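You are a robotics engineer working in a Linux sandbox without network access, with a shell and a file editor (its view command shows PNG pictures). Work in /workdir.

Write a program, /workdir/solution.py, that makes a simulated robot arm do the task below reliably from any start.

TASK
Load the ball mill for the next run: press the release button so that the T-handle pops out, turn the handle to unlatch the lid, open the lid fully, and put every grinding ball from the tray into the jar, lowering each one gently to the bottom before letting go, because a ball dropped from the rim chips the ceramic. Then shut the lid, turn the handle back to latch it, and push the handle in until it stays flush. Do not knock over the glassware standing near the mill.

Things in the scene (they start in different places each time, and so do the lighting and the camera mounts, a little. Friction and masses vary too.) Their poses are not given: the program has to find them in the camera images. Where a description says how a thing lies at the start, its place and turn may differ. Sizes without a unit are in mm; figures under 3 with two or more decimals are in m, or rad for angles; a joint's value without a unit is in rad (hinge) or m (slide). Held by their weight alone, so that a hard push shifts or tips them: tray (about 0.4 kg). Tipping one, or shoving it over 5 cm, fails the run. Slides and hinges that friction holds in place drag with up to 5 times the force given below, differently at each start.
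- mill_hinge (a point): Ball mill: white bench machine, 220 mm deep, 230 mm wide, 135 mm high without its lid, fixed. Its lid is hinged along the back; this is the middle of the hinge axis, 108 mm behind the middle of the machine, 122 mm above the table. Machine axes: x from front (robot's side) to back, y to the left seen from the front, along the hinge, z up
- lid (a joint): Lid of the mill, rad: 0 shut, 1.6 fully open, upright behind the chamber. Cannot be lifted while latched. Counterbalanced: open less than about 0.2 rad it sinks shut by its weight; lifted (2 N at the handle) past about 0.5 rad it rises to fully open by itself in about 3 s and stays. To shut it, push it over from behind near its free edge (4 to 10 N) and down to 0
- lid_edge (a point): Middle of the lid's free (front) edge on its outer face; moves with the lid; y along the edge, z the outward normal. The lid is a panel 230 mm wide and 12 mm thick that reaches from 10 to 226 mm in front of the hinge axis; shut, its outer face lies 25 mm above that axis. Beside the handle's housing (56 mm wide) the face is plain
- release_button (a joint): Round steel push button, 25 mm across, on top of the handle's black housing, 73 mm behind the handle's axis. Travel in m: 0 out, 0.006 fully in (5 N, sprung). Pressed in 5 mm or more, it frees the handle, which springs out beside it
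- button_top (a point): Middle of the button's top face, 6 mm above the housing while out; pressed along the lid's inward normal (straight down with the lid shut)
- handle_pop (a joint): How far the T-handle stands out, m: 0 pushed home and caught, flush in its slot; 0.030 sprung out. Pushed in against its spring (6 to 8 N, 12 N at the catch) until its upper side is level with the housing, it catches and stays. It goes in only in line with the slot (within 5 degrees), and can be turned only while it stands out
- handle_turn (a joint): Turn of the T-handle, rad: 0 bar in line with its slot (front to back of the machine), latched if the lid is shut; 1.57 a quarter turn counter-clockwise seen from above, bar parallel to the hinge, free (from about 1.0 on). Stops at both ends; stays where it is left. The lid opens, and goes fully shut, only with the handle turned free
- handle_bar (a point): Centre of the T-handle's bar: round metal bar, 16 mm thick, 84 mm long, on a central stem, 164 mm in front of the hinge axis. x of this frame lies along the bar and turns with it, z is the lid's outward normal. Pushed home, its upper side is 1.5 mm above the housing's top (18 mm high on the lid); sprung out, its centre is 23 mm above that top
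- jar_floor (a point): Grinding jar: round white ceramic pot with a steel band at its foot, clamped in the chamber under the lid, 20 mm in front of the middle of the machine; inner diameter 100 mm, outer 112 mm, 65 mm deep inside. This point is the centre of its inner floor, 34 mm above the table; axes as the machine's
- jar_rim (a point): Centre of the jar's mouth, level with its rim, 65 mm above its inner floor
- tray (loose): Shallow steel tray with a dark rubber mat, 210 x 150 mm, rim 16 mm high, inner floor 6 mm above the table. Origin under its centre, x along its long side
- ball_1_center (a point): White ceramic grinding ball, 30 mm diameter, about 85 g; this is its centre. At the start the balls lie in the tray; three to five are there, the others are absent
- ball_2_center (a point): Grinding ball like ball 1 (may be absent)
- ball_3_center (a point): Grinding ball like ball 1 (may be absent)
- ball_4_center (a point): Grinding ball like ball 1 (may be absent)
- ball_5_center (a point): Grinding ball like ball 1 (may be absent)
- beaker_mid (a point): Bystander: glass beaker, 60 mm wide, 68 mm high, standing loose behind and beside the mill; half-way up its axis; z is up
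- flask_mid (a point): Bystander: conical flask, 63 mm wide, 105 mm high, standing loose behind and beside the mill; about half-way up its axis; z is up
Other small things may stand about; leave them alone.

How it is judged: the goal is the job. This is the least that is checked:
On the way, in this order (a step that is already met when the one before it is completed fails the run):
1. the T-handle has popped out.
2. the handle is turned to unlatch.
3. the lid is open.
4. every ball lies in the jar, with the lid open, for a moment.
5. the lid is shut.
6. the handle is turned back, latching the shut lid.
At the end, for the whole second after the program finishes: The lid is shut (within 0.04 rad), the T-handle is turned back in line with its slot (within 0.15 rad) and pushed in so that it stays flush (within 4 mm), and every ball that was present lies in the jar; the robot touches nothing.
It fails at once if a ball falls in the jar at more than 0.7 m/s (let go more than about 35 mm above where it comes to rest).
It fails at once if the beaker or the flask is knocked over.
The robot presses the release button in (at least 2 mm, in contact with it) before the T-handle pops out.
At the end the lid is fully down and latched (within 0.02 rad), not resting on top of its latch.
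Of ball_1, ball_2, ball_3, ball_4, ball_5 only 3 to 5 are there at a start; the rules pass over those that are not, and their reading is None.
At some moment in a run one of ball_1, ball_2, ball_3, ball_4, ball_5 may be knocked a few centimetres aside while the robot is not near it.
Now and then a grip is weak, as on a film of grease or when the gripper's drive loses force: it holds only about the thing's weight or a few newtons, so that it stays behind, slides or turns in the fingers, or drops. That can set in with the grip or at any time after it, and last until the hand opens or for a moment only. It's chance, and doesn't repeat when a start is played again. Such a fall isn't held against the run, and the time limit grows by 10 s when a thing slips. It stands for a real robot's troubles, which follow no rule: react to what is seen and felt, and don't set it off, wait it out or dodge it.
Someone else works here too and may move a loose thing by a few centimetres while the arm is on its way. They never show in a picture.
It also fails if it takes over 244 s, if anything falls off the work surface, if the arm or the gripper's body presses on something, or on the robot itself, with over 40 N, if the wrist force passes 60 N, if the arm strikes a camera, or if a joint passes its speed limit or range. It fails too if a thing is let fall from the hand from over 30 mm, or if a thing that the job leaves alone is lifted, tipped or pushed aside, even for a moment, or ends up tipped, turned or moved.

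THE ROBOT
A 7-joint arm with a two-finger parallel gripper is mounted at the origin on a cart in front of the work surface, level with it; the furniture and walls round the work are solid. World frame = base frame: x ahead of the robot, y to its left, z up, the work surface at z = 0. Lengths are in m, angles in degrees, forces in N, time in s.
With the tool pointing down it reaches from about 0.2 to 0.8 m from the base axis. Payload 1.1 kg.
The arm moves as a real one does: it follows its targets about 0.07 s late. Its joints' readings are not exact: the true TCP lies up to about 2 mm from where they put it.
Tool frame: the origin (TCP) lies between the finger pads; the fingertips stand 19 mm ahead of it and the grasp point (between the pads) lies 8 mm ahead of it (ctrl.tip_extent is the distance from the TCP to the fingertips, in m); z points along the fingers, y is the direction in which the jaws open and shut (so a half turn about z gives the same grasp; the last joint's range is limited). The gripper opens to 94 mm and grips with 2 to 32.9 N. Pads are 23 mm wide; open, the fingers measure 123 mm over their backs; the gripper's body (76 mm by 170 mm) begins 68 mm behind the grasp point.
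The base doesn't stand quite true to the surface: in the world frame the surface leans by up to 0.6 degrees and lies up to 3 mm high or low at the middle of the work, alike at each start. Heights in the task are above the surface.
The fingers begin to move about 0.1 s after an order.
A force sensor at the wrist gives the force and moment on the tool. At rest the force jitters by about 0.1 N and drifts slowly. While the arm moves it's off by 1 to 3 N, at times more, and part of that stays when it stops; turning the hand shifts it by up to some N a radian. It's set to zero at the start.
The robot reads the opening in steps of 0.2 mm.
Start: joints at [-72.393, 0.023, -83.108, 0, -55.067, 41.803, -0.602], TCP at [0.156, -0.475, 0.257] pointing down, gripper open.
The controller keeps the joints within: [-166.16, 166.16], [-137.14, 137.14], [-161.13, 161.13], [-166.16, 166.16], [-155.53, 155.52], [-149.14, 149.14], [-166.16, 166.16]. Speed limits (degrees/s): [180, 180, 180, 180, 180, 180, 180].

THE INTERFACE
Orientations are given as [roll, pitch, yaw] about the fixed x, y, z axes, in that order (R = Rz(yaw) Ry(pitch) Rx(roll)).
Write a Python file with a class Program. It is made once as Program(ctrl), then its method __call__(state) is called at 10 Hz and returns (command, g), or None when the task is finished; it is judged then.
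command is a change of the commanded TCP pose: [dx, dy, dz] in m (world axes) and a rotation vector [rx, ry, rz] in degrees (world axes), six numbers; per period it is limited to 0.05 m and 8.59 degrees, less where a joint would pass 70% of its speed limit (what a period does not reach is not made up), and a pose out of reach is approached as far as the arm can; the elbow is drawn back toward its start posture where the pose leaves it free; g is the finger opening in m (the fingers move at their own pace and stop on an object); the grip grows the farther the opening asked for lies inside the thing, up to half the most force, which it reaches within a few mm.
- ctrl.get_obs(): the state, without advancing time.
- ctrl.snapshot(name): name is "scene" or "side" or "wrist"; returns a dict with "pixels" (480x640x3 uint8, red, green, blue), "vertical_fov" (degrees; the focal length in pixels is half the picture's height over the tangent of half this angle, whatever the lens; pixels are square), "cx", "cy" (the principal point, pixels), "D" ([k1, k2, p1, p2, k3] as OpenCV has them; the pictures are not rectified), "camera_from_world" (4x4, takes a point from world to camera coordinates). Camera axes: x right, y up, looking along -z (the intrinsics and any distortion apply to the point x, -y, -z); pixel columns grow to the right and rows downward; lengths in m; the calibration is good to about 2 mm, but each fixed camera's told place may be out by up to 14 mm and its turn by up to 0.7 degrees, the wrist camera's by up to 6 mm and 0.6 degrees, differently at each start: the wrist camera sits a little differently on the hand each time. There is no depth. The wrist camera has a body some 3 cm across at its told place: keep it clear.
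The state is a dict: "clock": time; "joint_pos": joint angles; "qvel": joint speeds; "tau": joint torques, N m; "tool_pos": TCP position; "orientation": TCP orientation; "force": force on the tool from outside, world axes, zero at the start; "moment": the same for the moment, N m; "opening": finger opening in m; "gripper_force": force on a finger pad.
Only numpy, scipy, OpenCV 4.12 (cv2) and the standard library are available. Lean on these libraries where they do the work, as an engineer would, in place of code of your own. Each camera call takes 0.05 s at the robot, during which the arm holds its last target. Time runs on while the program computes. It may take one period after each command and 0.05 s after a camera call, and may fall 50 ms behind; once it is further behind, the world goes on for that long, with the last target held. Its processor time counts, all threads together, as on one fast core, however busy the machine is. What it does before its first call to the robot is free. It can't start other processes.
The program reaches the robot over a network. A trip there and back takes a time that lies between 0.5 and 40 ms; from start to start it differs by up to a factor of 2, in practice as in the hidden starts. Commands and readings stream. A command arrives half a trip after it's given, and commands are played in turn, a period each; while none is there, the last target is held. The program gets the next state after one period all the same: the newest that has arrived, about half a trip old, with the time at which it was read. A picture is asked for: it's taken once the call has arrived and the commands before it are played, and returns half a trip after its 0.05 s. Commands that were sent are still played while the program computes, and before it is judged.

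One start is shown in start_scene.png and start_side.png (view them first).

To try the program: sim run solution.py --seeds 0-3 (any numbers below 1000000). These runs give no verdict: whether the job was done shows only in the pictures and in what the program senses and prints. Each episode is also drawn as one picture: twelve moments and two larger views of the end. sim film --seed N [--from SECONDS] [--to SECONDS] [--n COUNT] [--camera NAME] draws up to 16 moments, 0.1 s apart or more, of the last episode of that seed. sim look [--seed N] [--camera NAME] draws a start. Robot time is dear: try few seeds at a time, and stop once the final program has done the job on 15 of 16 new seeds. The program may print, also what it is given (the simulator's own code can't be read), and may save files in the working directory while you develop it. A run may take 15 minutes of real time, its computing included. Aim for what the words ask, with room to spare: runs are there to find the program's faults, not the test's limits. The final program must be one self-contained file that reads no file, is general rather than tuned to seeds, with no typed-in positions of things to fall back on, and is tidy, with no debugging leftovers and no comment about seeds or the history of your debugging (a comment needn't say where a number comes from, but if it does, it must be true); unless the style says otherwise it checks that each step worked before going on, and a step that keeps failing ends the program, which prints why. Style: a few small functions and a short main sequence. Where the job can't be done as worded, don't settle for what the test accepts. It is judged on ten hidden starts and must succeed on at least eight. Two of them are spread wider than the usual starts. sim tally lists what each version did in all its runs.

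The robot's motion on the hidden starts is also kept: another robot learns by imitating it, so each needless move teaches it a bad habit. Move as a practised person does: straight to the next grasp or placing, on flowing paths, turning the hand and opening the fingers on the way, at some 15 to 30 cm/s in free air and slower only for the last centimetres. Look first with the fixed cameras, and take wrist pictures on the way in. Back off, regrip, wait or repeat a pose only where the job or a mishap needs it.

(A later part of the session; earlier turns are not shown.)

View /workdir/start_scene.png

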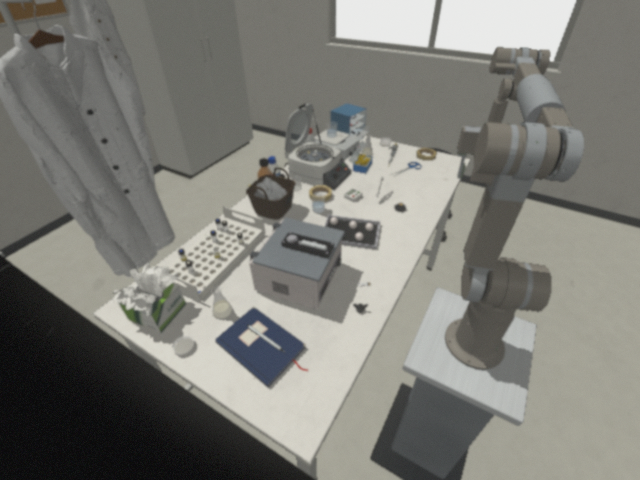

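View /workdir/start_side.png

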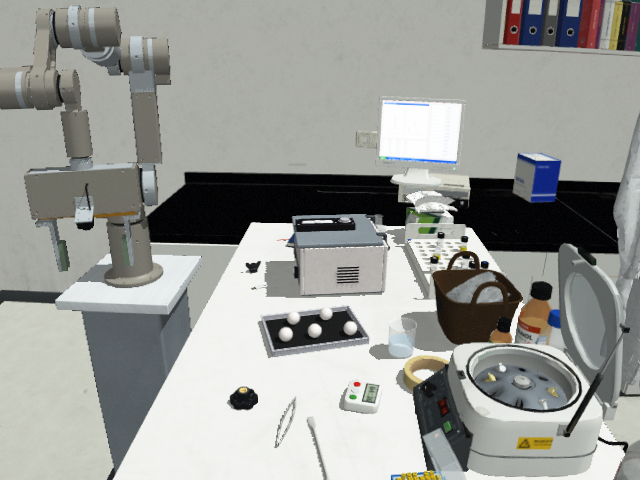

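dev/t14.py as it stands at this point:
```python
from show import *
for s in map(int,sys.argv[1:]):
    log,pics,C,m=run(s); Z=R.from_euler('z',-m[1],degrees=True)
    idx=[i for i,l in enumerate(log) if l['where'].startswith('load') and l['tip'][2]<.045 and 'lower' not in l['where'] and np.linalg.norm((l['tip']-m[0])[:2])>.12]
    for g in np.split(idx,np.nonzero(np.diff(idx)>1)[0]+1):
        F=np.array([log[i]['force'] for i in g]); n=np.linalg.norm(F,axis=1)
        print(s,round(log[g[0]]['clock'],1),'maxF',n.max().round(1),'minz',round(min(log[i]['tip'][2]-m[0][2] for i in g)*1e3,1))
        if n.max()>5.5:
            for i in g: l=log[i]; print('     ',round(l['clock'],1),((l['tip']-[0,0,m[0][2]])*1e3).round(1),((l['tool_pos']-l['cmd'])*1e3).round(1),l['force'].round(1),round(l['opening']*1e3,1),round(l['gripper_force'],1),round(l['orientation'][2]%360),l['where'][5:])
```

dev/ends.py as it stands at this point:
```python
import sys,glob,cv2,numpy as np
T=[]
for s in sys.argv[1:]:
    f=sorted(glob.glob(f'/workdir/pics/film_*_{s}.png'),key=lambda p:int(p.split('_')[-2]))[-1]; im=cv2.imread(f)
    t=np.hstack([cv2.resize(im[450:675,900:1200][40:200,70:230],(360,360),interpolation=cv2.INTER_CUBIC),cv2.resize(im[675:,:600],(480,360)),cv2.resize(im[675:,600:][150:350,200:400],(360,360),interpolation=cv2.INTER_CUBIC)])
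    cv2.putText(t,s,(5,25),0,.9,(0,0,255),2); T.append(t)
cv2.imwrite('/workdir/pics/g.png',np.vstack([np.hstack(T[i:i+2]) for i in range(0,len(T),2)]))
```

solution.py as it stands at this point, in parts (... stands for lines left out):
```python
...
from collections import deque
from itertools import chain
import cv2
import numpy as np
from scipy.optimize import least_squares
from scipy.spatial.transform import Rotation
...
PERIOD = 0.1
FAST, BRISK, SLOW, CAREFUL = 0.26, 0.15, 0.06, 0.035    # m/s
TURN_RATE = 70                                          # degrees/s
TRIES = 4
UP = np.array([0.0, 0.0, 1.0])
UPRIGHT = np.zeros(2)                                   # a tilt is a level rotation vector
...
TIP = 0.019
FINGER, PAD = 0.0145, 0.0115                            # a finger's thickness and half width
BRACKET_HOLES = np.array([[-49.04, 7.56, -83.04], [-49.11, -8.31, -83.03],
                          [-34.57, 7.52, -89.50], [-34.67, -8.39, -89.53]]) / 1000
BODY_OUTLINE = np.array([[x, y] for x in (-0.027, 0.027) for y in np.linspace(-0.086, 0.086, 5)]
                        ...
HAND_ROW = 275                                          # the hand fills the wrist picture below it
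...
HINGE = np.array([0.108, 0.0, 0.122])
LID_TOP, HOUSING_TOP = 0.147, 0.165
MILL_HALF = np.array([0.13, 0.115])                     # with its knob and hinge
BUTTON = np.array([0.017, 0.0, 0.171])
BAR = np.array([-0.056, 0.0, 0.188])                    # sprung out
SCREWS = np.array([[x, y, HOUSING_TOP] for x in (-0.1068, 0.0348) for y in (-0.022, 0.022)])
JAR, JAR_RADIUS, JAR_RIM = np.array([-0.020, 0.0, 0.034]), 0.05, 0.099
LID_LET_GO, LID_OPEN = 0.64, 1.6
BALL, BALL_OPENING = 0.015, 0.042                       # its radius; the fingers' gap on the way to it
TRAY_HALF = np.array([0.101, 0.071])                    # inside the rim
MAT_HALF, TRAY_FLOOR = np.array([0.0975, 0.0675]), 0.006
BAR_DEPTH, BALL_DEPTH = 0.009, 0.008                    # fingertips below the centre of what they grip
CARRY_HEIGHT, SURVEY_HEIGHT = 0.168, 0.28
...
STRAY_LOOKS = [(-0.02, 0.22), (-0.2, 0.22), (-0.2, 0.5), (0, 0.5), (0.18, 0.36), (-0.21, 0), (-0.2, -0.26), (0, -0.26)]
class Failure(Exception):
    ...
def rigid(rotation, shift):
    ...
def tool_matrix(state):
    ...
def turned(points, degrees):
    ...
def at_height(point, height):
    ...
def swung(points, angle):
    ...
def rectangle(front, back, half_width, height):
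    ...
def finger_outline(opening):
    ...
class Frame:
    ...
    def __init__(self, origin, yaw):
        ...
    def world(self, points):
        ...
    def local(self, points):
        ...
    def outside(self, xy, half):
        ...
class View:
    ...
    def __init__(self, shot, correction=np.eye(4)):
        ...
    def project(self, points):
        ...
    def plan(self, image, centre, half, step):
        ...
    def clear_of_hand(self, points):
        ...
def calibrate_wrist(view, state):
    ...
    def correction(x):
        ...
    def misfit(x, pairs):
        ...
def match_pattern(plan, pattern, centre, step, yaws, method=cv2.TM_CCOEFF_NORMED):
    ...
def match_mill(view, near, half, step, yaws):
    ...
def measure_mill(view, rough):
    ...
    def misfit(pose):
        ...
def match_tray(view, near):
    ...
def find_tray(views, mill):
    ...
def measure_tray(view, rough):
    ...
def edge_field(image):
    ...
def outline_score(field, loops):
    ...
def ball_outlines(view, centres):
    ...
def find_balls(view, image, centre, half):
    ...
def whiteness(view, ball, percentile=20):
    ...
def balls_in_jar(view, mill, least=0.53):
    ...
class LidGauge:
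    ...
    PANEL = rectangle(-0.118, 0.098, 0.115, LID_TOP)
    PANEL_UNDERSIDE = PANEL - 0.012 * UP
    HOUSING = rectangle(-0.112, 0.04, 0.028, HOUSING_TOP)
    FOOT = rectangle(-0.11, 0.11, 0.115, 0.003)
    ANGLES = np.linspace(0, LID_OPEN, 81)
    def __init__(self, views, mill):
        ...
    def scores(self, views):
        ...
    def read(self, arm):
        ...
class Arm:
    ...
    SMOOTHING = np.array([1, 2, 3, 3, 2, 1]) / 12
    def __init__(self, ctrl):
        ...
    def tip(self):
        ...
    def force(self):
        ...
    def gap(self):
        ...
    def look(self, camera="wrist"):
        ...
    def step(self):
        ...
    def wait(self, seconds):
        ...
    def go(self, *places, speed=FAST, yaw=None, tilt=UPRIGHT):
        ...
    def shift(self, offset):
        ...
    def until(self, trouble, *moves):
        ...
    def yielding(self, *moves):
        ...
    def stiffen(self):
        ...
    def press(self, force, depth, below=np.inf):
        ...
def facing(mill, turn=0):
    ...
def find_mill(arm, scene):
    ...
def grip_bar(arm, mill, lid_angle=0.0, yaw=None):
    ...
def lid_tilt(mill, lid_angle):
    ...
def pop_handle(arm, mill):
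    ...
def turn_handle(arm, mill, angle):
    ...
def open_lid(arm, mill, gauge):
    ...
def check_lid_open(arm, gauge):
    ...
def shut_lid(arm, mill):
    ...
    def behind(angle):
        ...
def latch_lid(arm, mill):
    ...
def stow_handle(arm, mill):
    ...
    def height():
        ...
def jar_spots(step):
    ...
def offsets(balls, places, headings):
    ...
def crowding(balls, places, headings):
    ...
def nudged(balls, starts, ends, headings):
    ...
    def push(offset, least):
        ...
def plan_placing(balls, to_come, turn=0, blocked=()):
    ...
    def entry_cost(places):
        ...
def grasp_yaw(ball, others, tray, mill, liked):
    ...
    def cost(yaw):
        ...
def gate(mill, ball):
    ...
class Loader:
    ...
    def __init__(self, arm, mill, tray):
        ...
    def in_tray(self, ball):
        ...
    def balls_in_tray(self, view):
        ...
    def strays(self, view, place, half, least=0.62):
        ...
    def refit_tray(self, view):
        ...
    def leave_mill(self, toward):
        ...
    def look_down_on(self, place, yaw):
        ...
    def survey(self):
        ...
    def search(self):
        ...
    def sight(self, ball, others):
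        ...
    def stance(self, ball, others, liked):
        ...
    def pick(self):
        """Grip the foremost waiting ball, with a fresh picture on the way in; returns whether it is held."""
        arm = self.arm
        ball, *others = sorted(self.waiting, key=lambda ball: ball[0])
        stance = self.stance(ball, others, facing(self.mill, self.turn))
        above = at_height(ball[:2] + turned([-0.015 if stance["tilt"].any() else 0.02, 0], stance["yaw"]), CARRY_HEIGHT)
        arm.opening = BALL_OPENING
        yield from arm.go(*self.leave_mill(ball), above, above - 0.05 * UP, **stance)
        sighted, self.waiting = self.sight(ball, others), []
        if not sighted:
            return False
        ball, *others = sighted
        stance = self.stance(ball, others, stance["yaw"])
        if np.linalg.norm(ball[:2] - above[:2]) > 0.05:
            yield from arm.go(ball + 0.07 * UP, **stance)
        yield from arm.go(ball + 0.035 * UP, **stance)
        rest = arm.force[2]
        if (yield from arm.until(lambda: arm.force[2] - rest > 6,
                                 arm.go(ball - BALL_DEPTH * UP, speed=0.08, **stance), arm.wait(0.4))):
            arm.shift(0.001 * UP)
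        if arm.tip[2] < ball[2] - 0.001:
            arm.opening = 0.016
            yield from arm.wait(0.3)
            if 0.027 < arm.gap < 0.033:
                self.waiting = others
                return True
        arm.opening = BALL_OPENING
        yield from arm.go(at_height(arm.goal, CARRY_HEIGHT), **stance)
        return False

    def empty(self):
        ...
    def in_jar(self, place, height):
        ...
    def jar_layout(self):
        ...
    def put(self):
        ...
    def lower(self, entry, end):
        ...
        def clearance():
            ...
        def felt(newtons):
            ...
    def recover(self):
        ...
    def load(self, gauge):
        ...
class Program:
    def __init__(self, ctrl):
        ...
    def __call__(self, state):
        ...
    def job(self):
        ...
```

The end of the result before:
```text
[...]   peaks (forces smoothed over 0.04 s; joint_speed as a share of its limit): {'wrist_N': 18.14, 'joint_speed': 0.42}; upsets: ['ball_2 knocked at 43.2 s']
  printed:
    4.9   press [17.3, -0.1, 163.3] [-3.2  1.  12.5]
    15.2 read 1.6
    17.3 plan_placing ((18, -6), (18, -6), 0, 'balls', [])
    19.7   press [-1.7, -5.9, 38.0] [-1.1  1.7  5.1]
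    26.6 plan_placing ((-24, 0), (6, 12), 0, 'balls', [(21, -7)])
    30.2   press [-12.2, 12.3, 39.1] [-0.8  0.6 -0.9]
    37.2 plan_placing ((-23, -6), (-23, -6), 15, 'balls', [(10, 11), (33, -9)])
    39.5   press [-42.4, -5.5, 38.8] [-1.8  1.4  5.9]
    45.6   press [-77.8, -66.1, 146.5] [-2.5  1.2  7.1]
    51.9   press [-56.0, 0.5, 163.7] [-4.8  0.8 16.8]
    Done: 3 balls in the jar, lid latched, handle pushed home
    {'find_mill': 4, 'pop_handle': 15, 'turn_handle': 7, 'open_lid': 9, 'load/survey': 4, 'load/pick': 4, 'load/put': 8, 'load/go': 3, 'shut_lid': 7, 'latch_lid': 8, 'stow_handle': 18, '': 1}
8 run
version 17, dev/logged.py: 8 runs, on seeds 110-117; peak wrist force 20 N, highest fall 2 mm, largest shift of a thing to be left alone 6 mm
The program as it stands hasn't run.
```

```bash
cd /workdir; time (for s in 100 101 103 104 105 107; do for k in $(seq 0 7); do a=$(python3 -c "print(round(15+$k*4,2))"); b=$(python3 -c "print(round(15+$k*4+3.75,2))"); f=$(sim film --seed $s --from $a --to $b --n 16 --camera wrist | awk '{print $2}'); mv $f data/k_${s}_$k.png; done; done)
python3 - <<'E'
import cv2,numpy as np
cols=[]
for s in (100,101,103,104,105,107):
    rows=[]
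    for k in range(8):
        im=cv2.imread(f'data/k_{s}_{k}.png')
        for j in range(16):
            t=im[(j//4)*225:(j//4+1)*225,(j%4)*300:(j%4+1)*300]
            rows.append(np.repeat(t[203:204],9,0) if t.shape[0]==225 else np.zeros((9,300,3),'u1'))
    c=np.vstack(rows).copy()
    for T in range(15,47,2): cv2.putText(c,str(T),(135,(T-15)*36+10),0,.4,(0,0,255),1)
    cv2.putText(c,str(s),(5,20),0,.7,(0,0,255),2); cols.append(c)
cv2.imwrite('pics/g.png',np.hstack(cols))
E
cd dev; python3 t14.py 113 111
```

View /workdir/pics/g.png

```text
113 13.7 maxF 2.3 minz 14.0
113 21.4 maxF 17.9 minz 17.7
      21.4 [ 436.5 -434.6   41. ] [-2.5 -2.8 14.4] [-0.7  0.2  0.2] 42.0 0.0 155 pick/until
      21.5 [ 437.7 -433.9   32.3] [-1.3 -2.1 12.2] [-0.5  0.2  0.2] 42.0 0.0 155 pick/until
      21.6 [ 438.4 -433.    25.1] [-0.6 -1.3  9.3] [-0.8  0.1 -0.7] 42.0 0.0 155 pick/until
      21.7 [ 438.7 -432.5   19.4] [-0.3 -0.8  5.7] [-0.7  0.8 -0.2] 42.0 0.0 155 pick/until
      21.8 [ 438.7 -432.6   17.7] [-0.  0. -1.] [-3.4  3.8 17.1] 42.0 8.4 155 pick/wait
      21.9 [ 438.7 -432.6   17.7] [ 0.   0.1 -1. ] [-3.3  4.4 17.1] 42.0 8.4 155 pick/wait
      22.0 [ 438.6 -434.1   17.7] [-0.1 -1.4 -1. ] [-1.3 -3.6  7.7] 29.5 7.5 155 pick/wait
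      22.1 [ 438.7 -434.    17.7] [-0.  -1.2 -3.3] [-0.7 -0.4  8.6] 29.1 20.1 155 put/until
      22.2 [ 438.6 -434.    17.7] [-0.1 -1.4 -9.9] [-0.9 -0.1  8.5] 29.1 20.2 155 put/until
      22.3 [ 438.4 -433.7   17.9] [ -0.2  -3.1 -22.2] [ 0.8 -2.2 -0.2] 29.1 16.6 155 put/until
      22.4 [ 433.9 -429.2   22.2] [ -4.1  -4.4 -35.4] [-0.6 -0.1 -1.2] 28.9 16.5 156 put/until
      22.5 [ 434.3 -427.7   39. ] [ -3.2 -13.5 -38.1] [-0.4 -1.1 -1.5] 28.9 16.4 157 put/until
113 29.7 maxF 2.6 minz 14.0
111 13.8 maxF 12.3 minz 14.2
      13.8 [370.8 275.8  41.9] [ 0.3  0.4 15.3] [ 0.2  0.1 -0.5] 42.0 0.0 125 pick/until
      13.9 [371.  275.2  32.7] [ 0.4 -0.1 12.5] [ 0.2 -0.7  1.1] 42.0 0.0 125 pick/until
      14.0 [370.9 275.1  25.2] [ 0.3 -0.2  9.3] [-0.2  0.1 -0.6] 42.0 0.0 125 pick/until
      14.1 [370.7 275.   19.3] [ 0.1 -0.3  5.6] [-1.1  0.4 -0.2] 42.0 0.0 125 pick/until
      14.2 [370.6 274.9  15.7] [ 0.  -0.4  2.7] [-0.3 -0.2 -0.3] 42.0 0.0 125 pick/wait
      14.3 [370.6 275.   14.3] [ 0.1 -0.3  1.3] [-0.3 -0.2  1.8] 42.0 0.8 125 pick/wait
      14.4 [370.8 275.   14.2] [ 0.3 -0.3  1.2] [1.6 0.  9.1] 29.5 9.5 125 pick/wait
      14.5 [371.3 275.3  14.3] [ 0.8 -0.  -0.9] [-0.9  0.1 12.3] 29.1 21.6 125 put/until
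      14.7 [371.3 275.3  14.3] [ 0.8 -0.  -7.5] [-1.   0.2 12.2] 29.1 21.6 125 put/until
      14.8 [371.3 275.3  14.6] [  0.6   1.6 -19.5] [2.  2.1 2.5] 28.9 18.5 125 put/until
      14.9 [367.8 272.3  19.3] [ -3.2   4.  -31.5] [ 0.4  0.1 -1.9] 29.1 16.4 126 put/until
      15.0 [366.9 268.6  34. ] [ -5.   11.3 -34.3] [ 0.7  0.8 -1.6] 29.1 16.4 126 put/until
111 22.4 maxF 2.7 minz 13.9
111 32.0 maxF 2.5 minz 14.0
111 41.7 maxF 1.9 minz 13.9
111 51.2 maxF 2.8 minz 14.0

real	3m59.498s
user	0m3.791s
sys	0m1.134s
```

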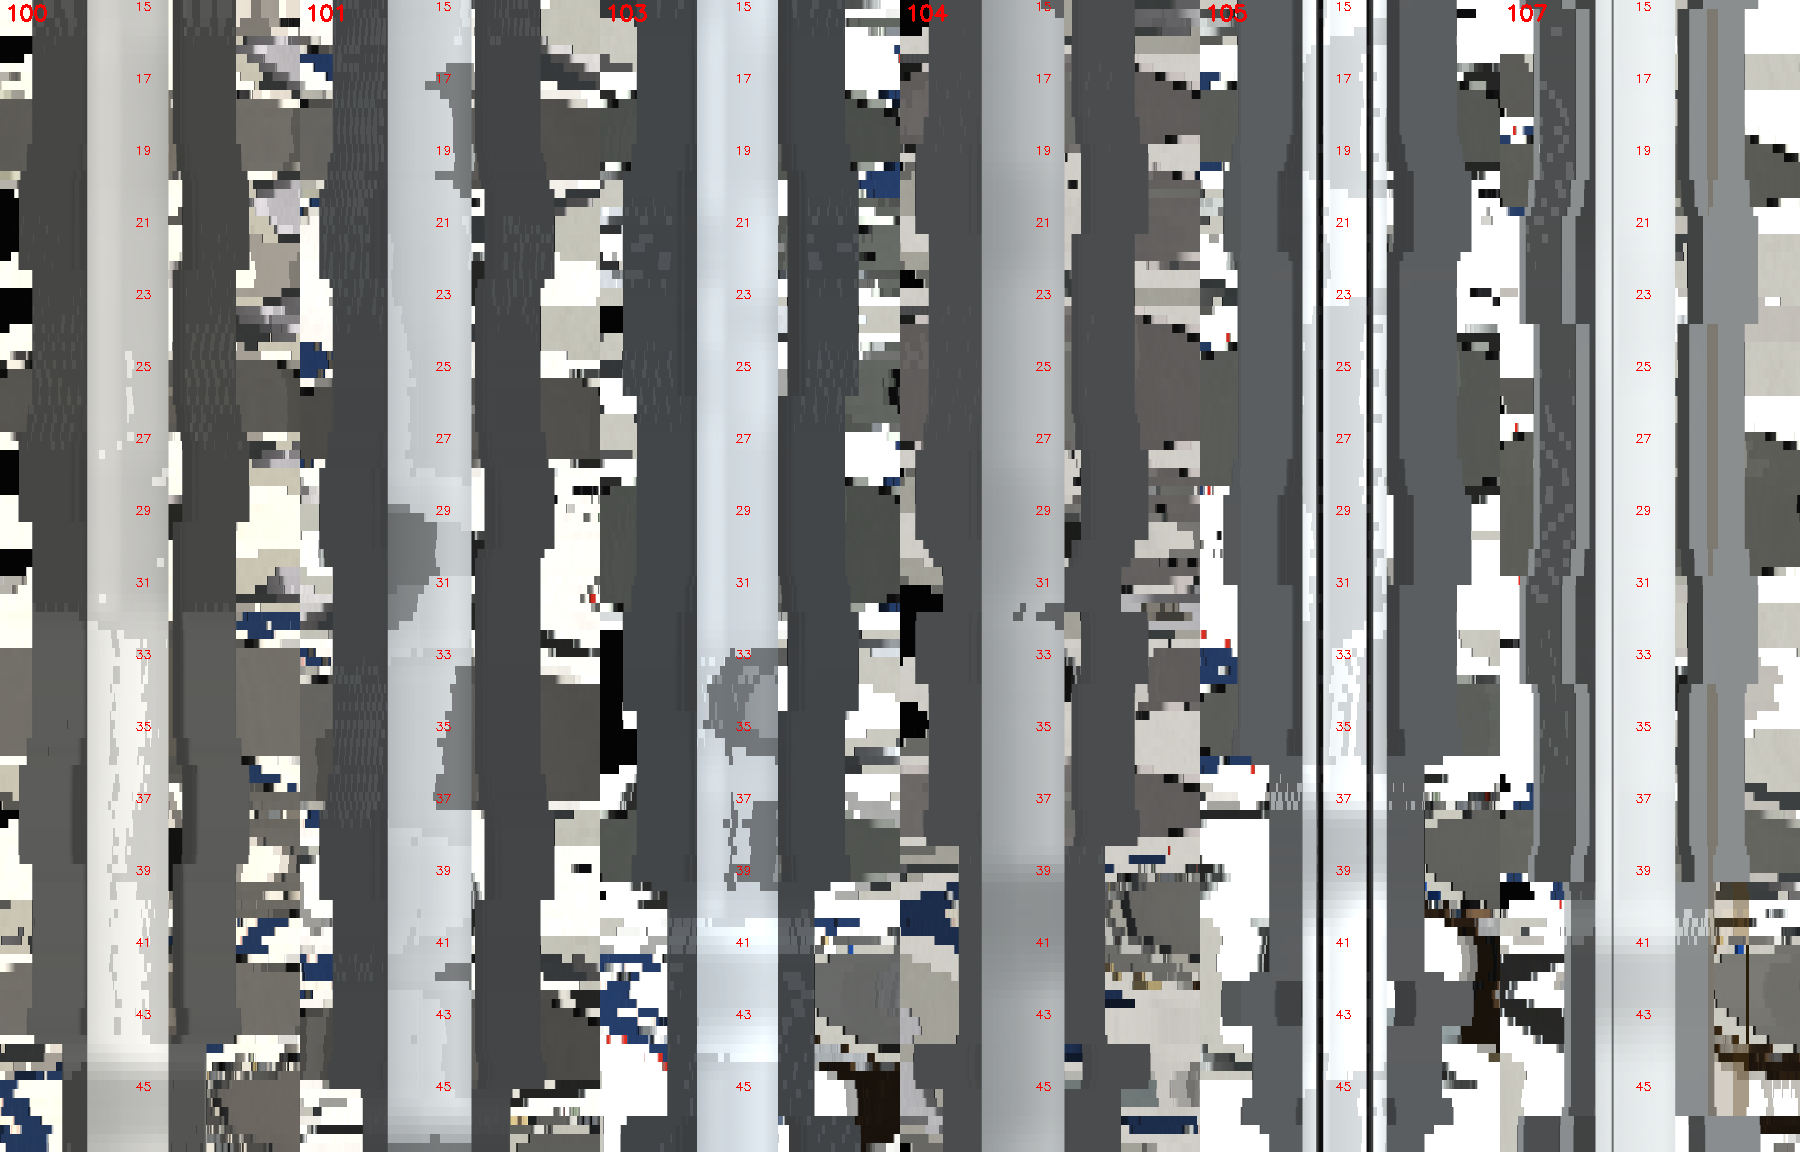

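```bash
cd /workdir; f=$(sim film --seed 104 --from 28.4 --to 31.4 --n 16 --camera wrist | awk '{print $2}'); mv $f pics/o.png
```

View /workdir/pics/o.png

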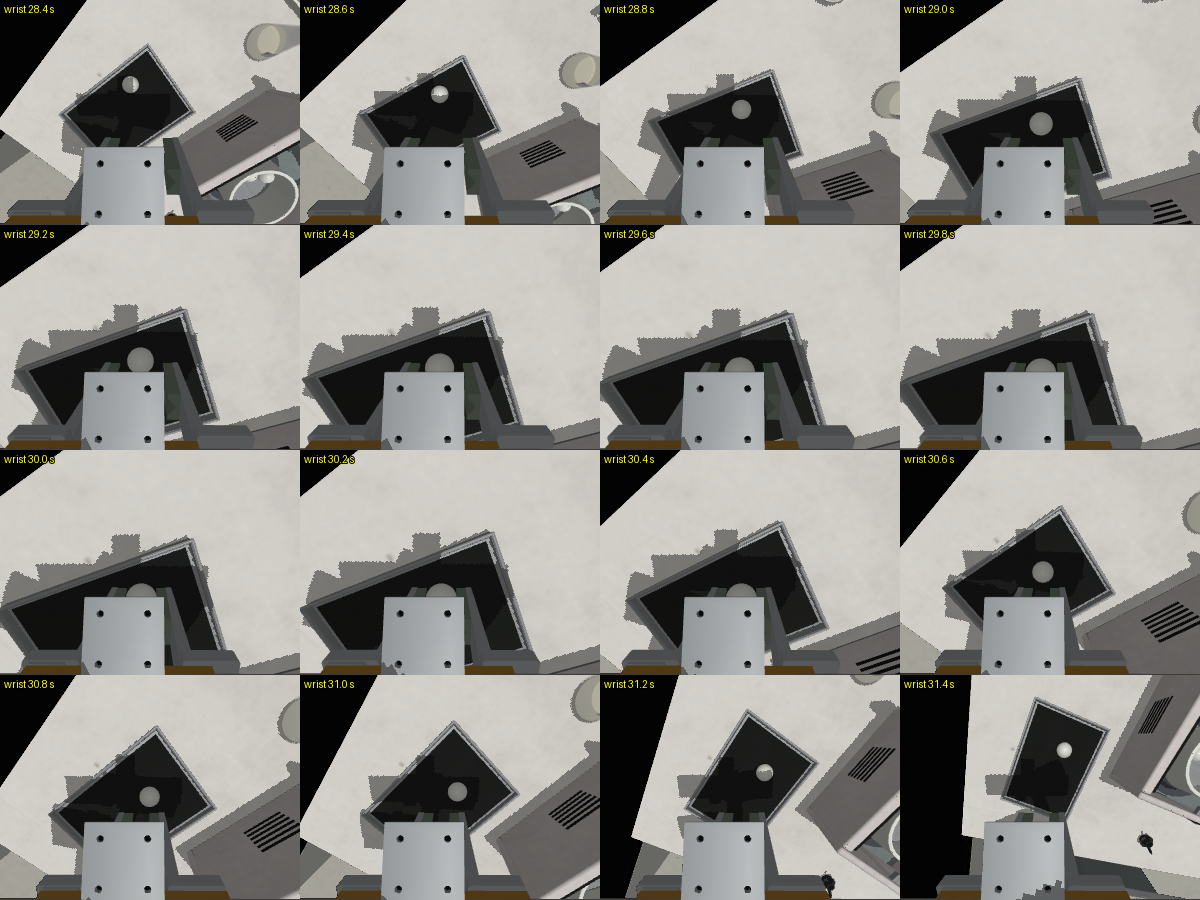

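```bash
cd /workdir; sed -i 's/if arm.tip\[2\] < ball\[2\] - 0.001:/if arm.tip[2] < ball[2] + 0.001:/' solution.py; python3 -m pyflakes solution.py; grep -n '#' solution.py | grep -v -- '-----'; sim run solution.py --seeds 200-207 | grep -v -e drawn -e printed; sim tally | tail -1; python3 dev/ends.py $(seq 200 207)
```

View /workdir/pics/g.png

```text
17:FAST, BRISK, SLOW, CAREFUL = 0.26, 0.15, 0.06, 0.035    # m/s
18:TURN_RATE = 70                                          # degrees/s
21:UPRIGHT = np.zeros(2)                                   # a tilt is a level rotation vector
23:# The hand, in the tool frame.
25:FINGER, PAD = 0.0145, 0.0115                            # a finger's thickness and half width
30:HAND_ROW = 275                                          # the hand fills the wrist picture below it
32:# The mill, in its own frame (origin on the table under its middle), with the lid shut.
35:MILL_HALF = np.array([0.13, 0.115])                     # with its knob and hinge
37:BAR = np.array([-0.056, 0.0, 0.188])                    # sprung out
42:BALL, BALL_OPENING = 0.015, 0.042                       # its radius; the fingers' gap on the way to it
43:TRAY_HALF = np.array([0.101, 0.071])                    # inside the rim
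45:BAR_DEPTH, BALL_DEPTH = 0.009, 0.008                    # fingertips below the centre of what they grip
48:# Where to look for a stray ball, in the mill's frame, with y toward the tray's side.
545:        # The bar goes on up and back: follow it until the fingers are off it, or the rear one wedges.
632:# The fingers do not fit between four or five balls, so a ball may have to go down where there is room
633:# and slide on a little, nudging the others. Places are complex numbers, from the jar's centre; a
634:# heading is the hand's turn as a complex number of length 1.
735:        self.layout, self.turn = np.zeros(0, complex), 0     # the balls in the jar; the hand's next turn there
804:            # Only a thing on the table keeps its place from a new viewpoint; the flask's mouth does not.
seed 200: ran (68.98 s)
  peaks (forces smoothed over 0.04 s; joint_speed as a share of its limit): {'wrist_N': 20.73, 'joint_speed': 0.44}
    Done: 5 balls in the jar, lid latched, handle pushed home
seed 201: ran (61.68 s)
  peaks (forces smoothed over 0.04 s; joint_speed as a share of its limit): {'wrist_N': 18.13, 'joint_speed': 0.54}; upsets: ['ball_4 knocked at 9.4 s']
    Done: 4 balls in the jar, lid latched, handle pushed home
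seed 202: ran (52.68 s)
  peaks (forces smoothed over 0.04 s; joint_speed as a share of its limit): {'wrist_N': 17.92, 'joint_speed': 0.43}; upsets: ['ball_2 knocked at 30.6 s']
    Done: 3 balls in the jar, lid latched, handle pushed home
seed 203: ran (51.63 s, 0.06 s of it while the program computed)
  peaks (forces smoothed over 0.04 s; joint_speed as a share of its limit): {'wrist_N': 20.52, 'joint_speed': 0.52}; upsets: ['ball_5 knocked at 12.8 s']
    Done: 3 balls in the jar, lid latched, handle pushed home
seed 204: ran (66.18 s)
  peaks (forces smoothed over 0.04 s; joint_speed as a share of its limit): {'wrist_N': 18.32, 'joint_speed': 0.55}; upsets: ['ball_1 knocked at 20.7 s']
    Done: 5 balls in the jar, lid latched, handle pushed home
seed 205: ran (48.97 s)
  peaks (forces smoothed over 0.04 s; joint_speed as a share of its limit): {'wrist_N': 20.4, 'joint_speed': 0.56}; upsets: ['ball_2 knocked at 11.7 s']
    Done: 3 balls in the jar, lid latched, handle pushed home
seed 206: ran (70.58 s)
  peaks (forces smoothed over 0.04 s; joint_speed as a share of its limit): {'wrist_N': 19.53, 'joint_speed': 0.53}; upsets: ['ball_3 knocked at 52.0 s']
    Done: 5 balls in the jar, lid latched, handle pushed home
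seed 207: ran (51.57 s)
  peaks (forces smoothed over 0.04 s; joint_speed as a share of its limit): {'wrist_N': 18.33, 'joint_speed': 0.42}; upsets: ['ball_2 knocked at 40.0 s']
    Done: 3 balls in the jar, lid latched, handle pushed home
8 run
version 18, solution.py as it stands: 8 runs, on seeds 200-207; peak wrist force 21 N, highest fall 6 mm, largest shift of a thing to be left alone 1 mm
```

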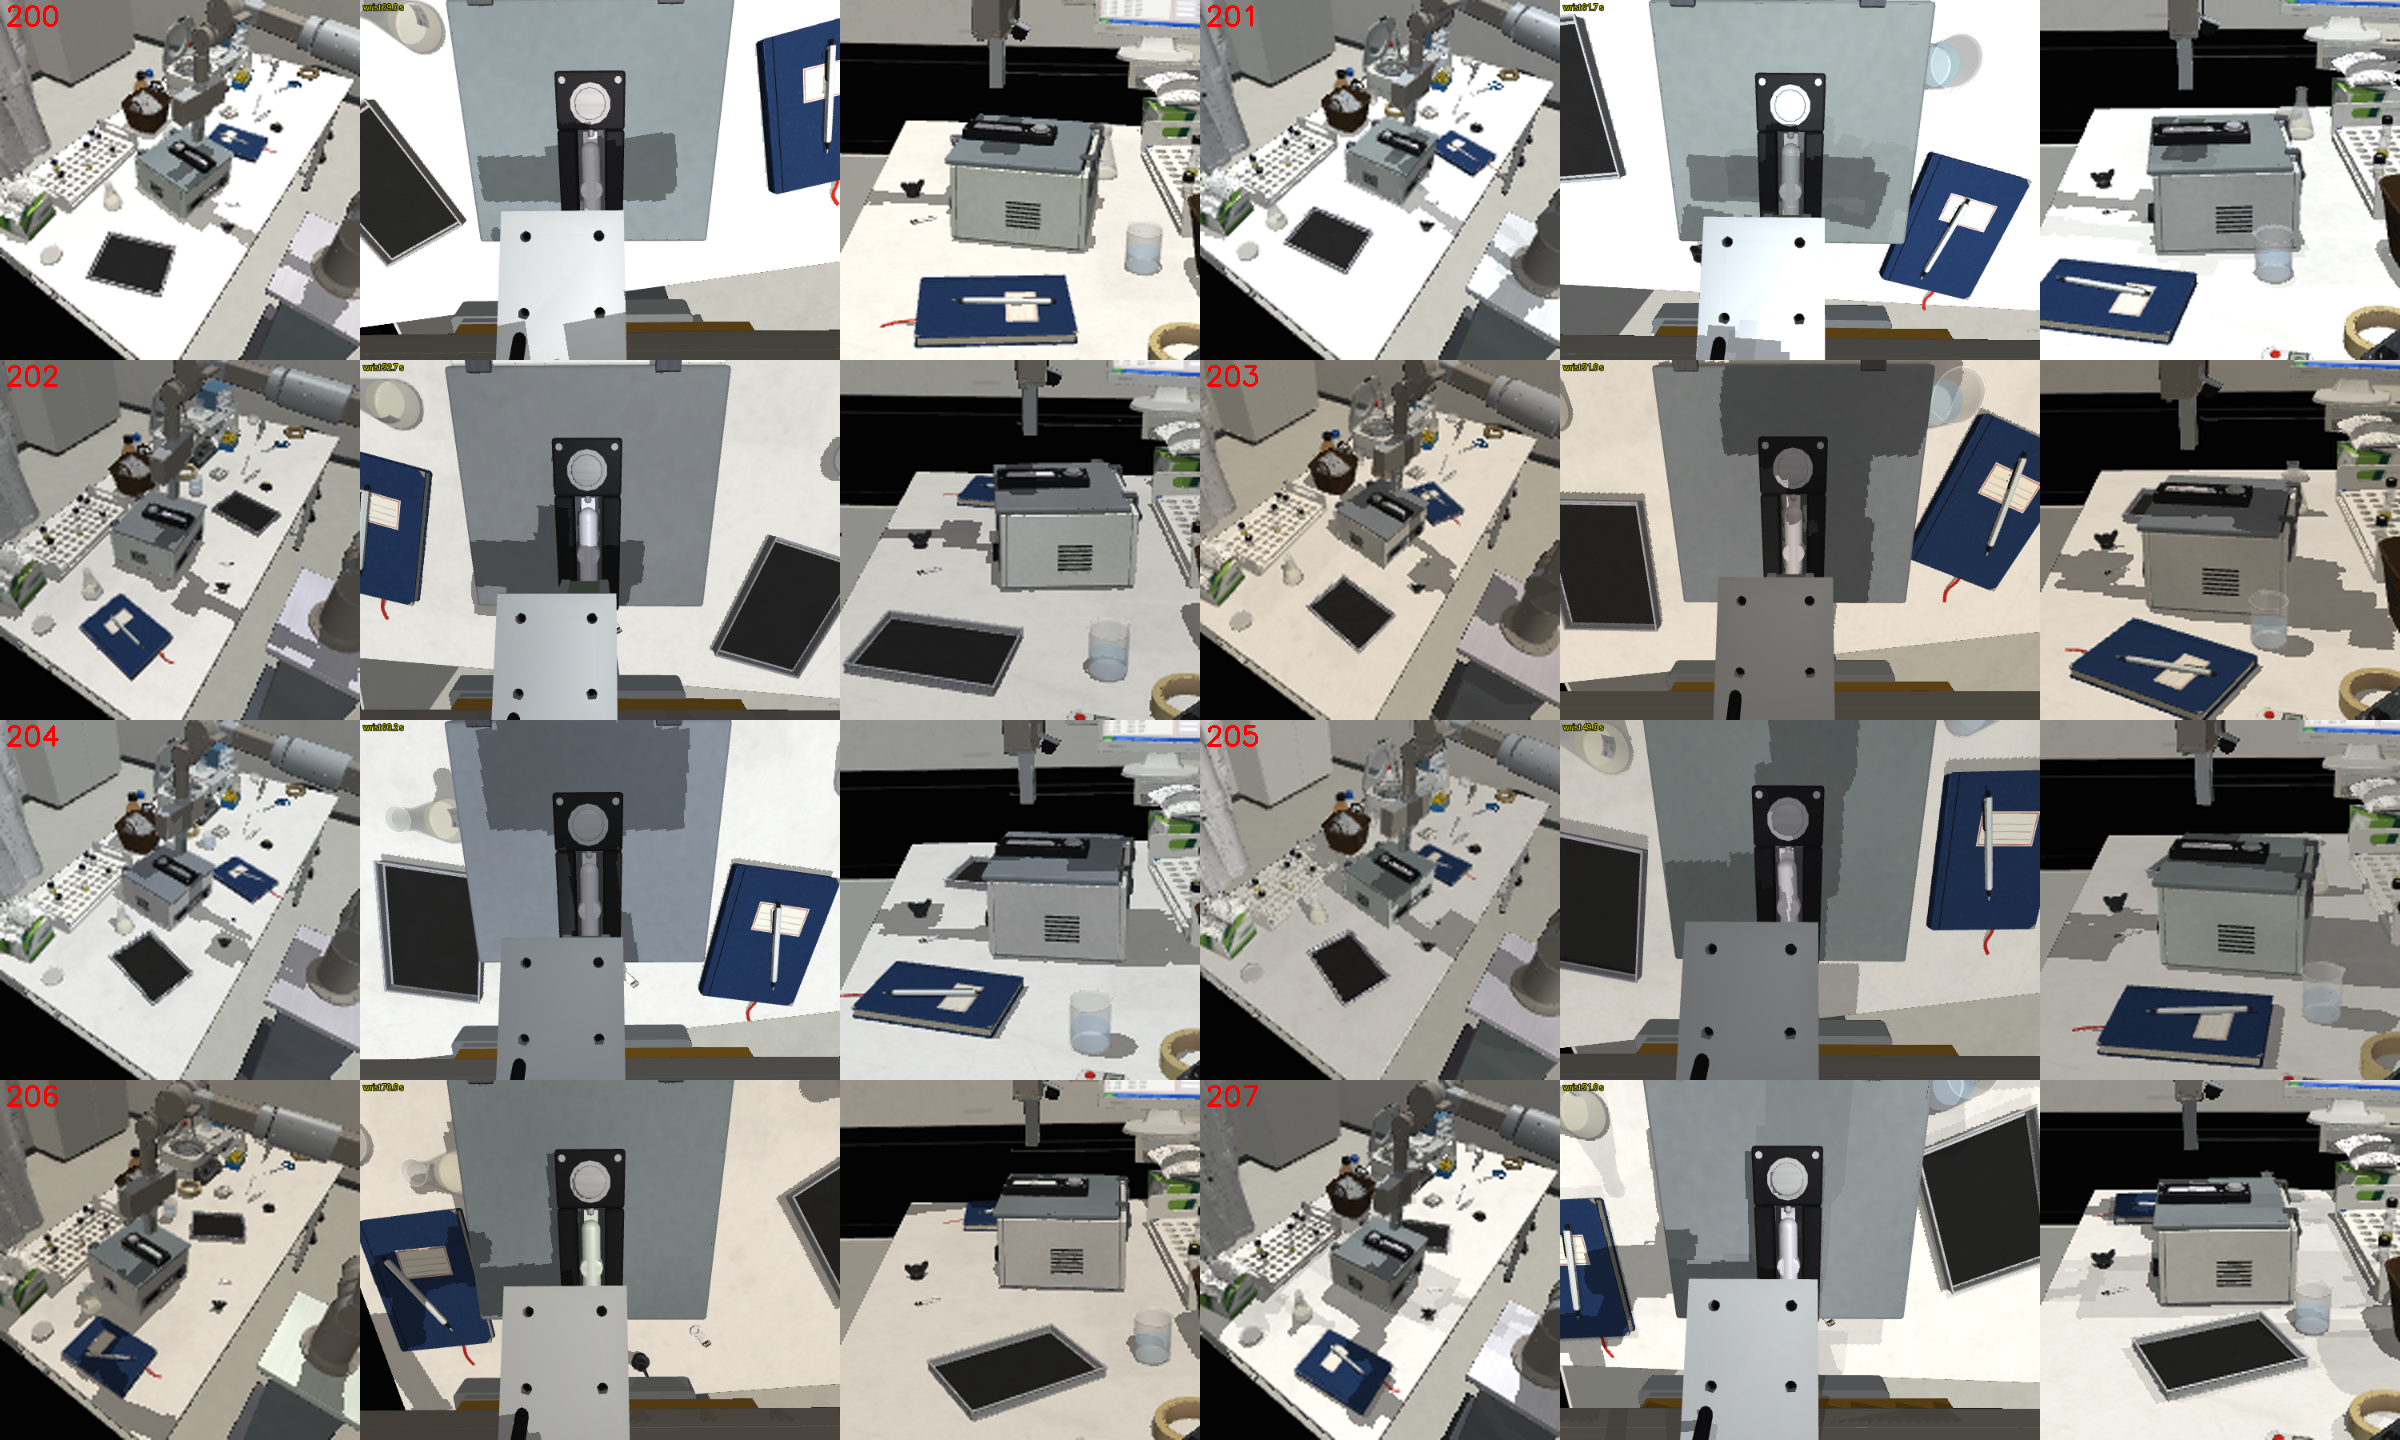

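```bash
cd /workdir; sim run solution.py --seeds 208-215 | grep -v -e drawn -e printed; sim tally | tail -1; python3 dev/ends.py $(seq 208 215)
```

View /workdir/pics/g.png

```text
seed 208: ran (50.28 s)
  peaks (forces smoothed over 0.04 s; joint_speed as a share of its limit): {'wrist_N': 21.36, 'joint_speed': 0.4}; upsets: ['ball_1 knocked at 29.2 s']
    Done: 3 balls in the jar, lid latched, handle pushed home
seed 209: ran (70.38 s)
  peaks (forces smoothed over 0.04 s; joint_speed as a share of its limit): {'wrist_N': 18.27, 'joint_speed': 0.43}
    Done: 5 balls in the jar, lid latched, handle pushed home
seed 210: ran (68.5 s, 0.06 s of it while the program computed)
  peaks (forces smoothed over 0.04 s; joint_speed as a share of its limit): {'wrist_N': 18.84, 'joint_speed': 0.54}; upsets: ['ball_2 knocked at 36.8 s']
    Done: 5 balls in the jar, lid latched, handle pushed home
seed 211: ran (67.09 s)
  peaks (forces smoothed over 0.04 s; joint_speed as a share of its limit): {'wrist_N': 19.55, 'joint_speed': 0.54}; upsets: ['ball_5 knocked at 24.4 s']
    Done: 5 balls in the jar, lid latched, handle pushed home
seed 212: ran (51.63 s)
  peaks (forces smoothed over 0.04 s; joint_speed as a share of its limit): {'wrist_N': 17.3, 'joint_speed': 0.42}
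    Done: 3 balls in the jar, lid latched, handle pushed home
seed 213: ran (63.08 s)
  peaks (forces smoothed over 0.04 s; joint_speed as a share of its limit): {'wrist_N': 20.48, 'joint_speed': 0.53}
    Done: 5 balls in the jar, lid latched, handle pushed home
seed 214: ran (73.58 s)
  peaks (forces smoothed over 0.04 s; joint_speed as a share of its limit): {'wrist_N': 19.08, 'joint_speed': 0.49}; upsets: ['ball_5 knocked at 19.0 s']
    Done: 5 balls in the jar, lid latched, handle pushed home
seed 215: ran (70.99 s)
  peaks (forces smoothed over 0.04 s; joint_speed as a share of its limit): {'wrist_N': 20.22, 'joint_speed': 0.54}; upsets: ['ball_1 knocked at 48.1 s']
    Done: 5 balls in the jar, lid latched, handle pushed home
8 run
version 18, solution.py as it stands: 16 runs, on seeds 200-215; peak wrist force 21 N, highest fall 6 mm, largest shift of a thing to be left alone 9 mm
```

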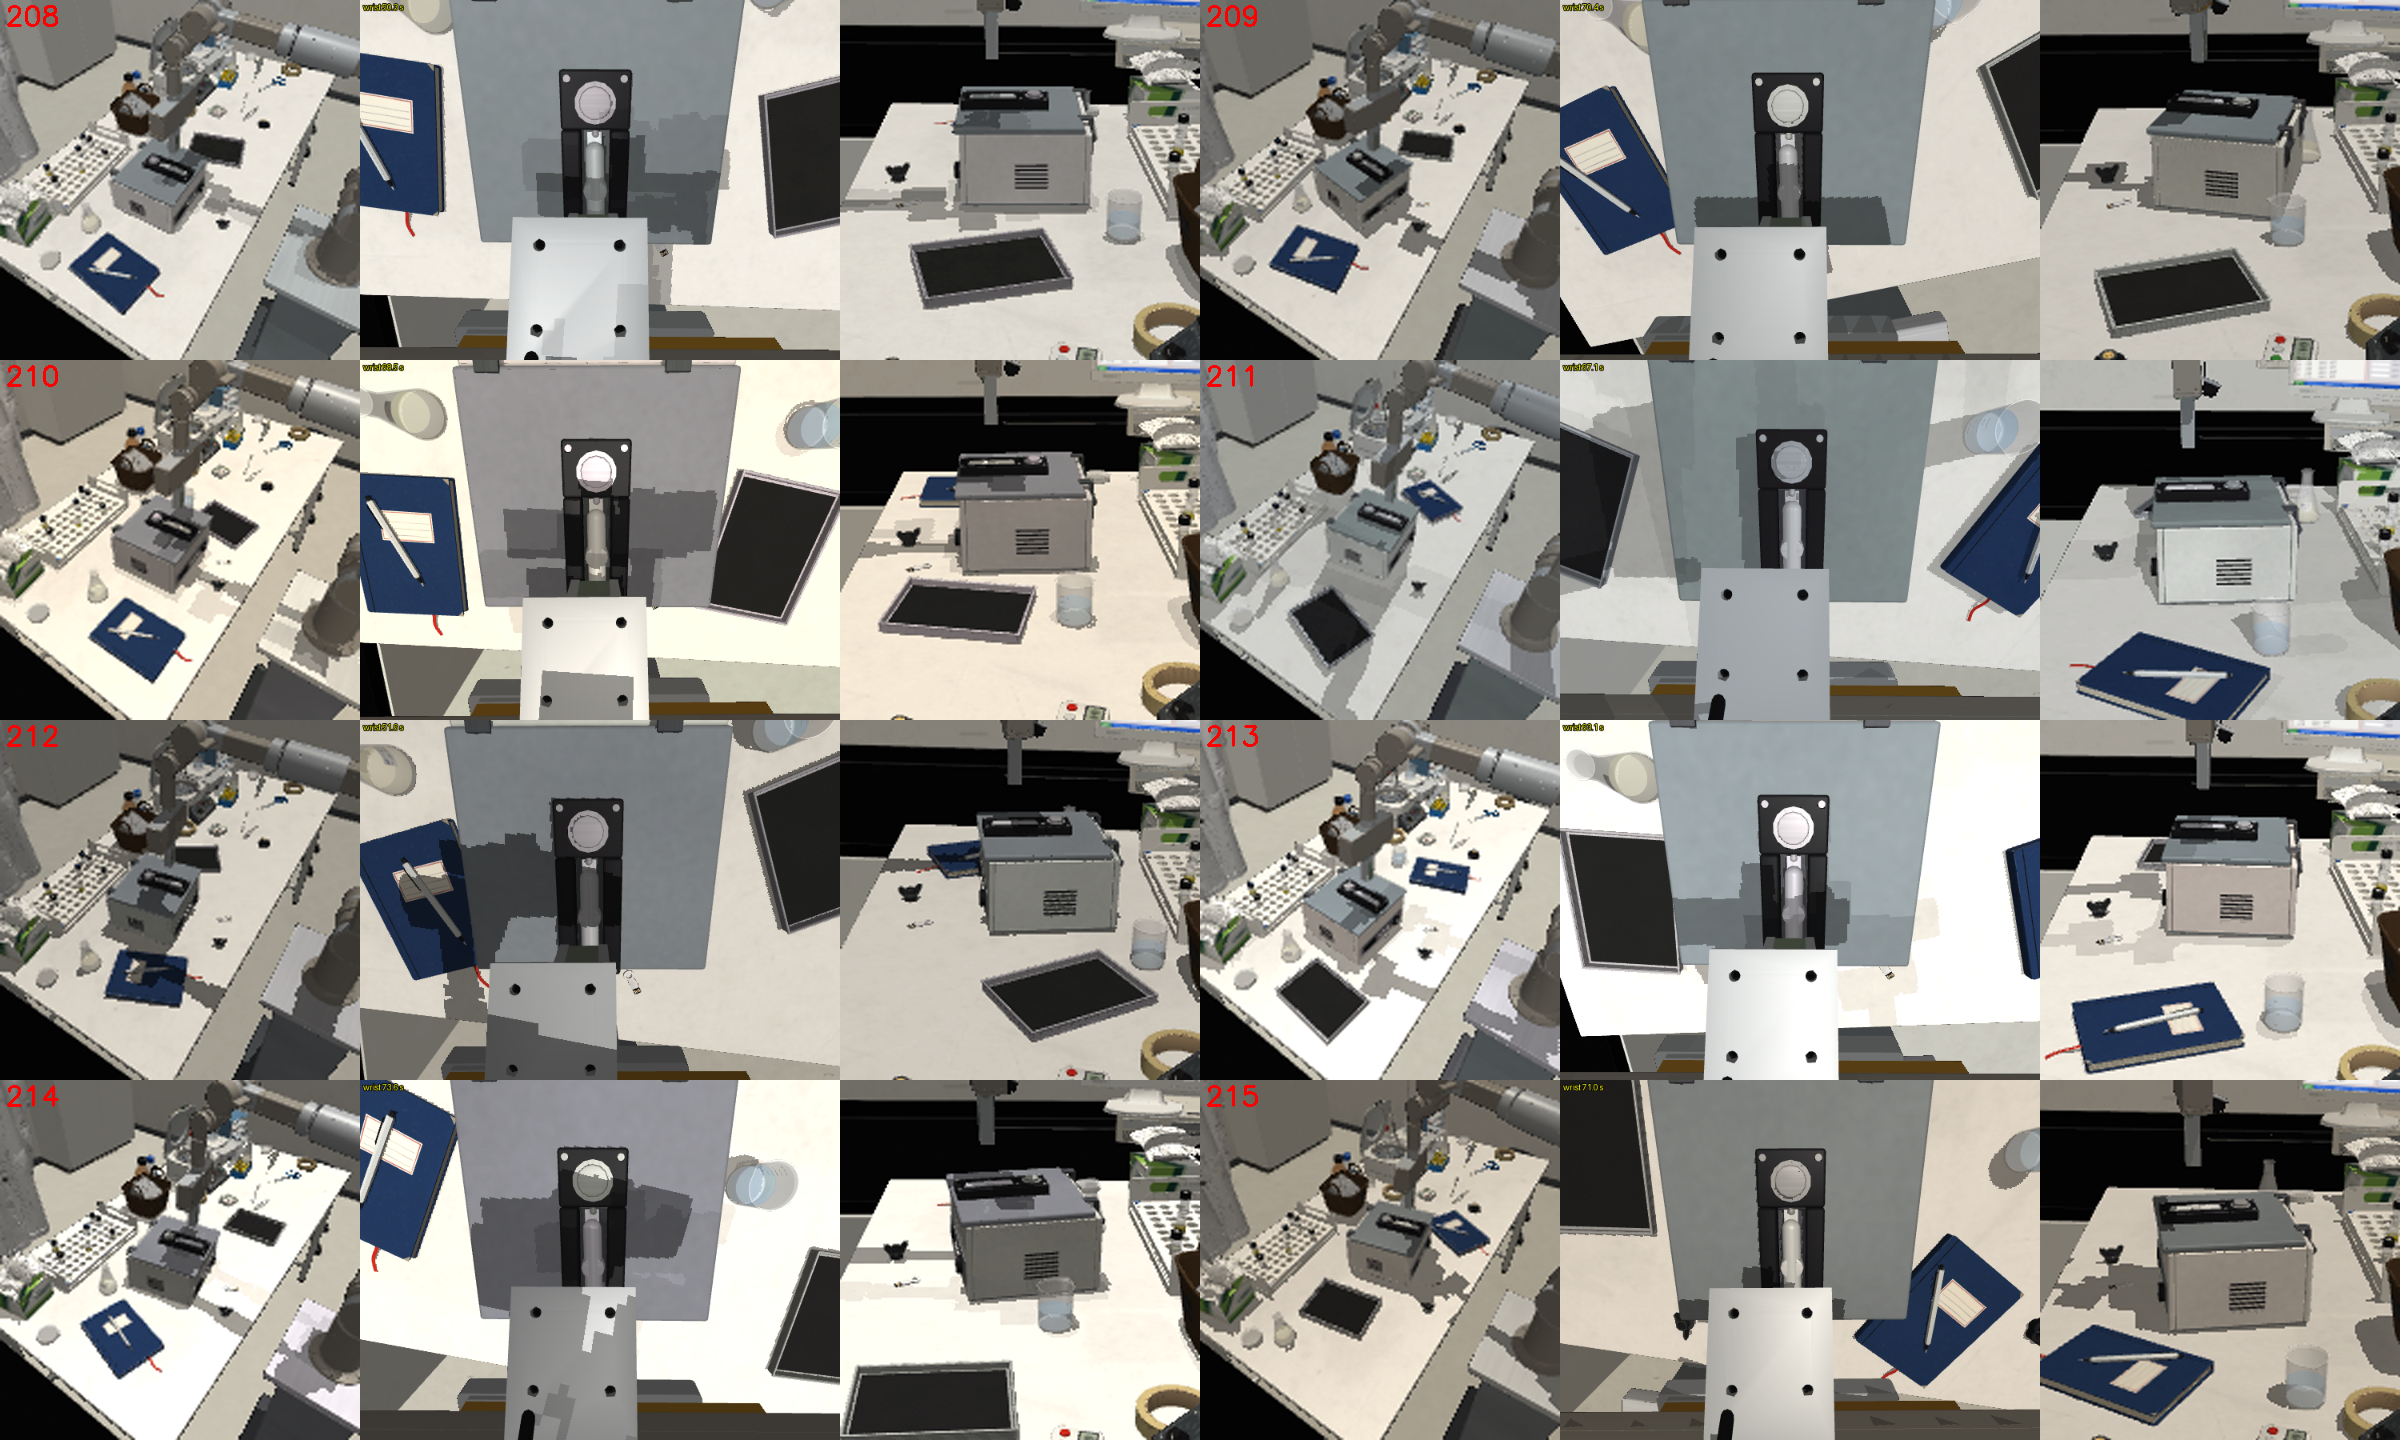

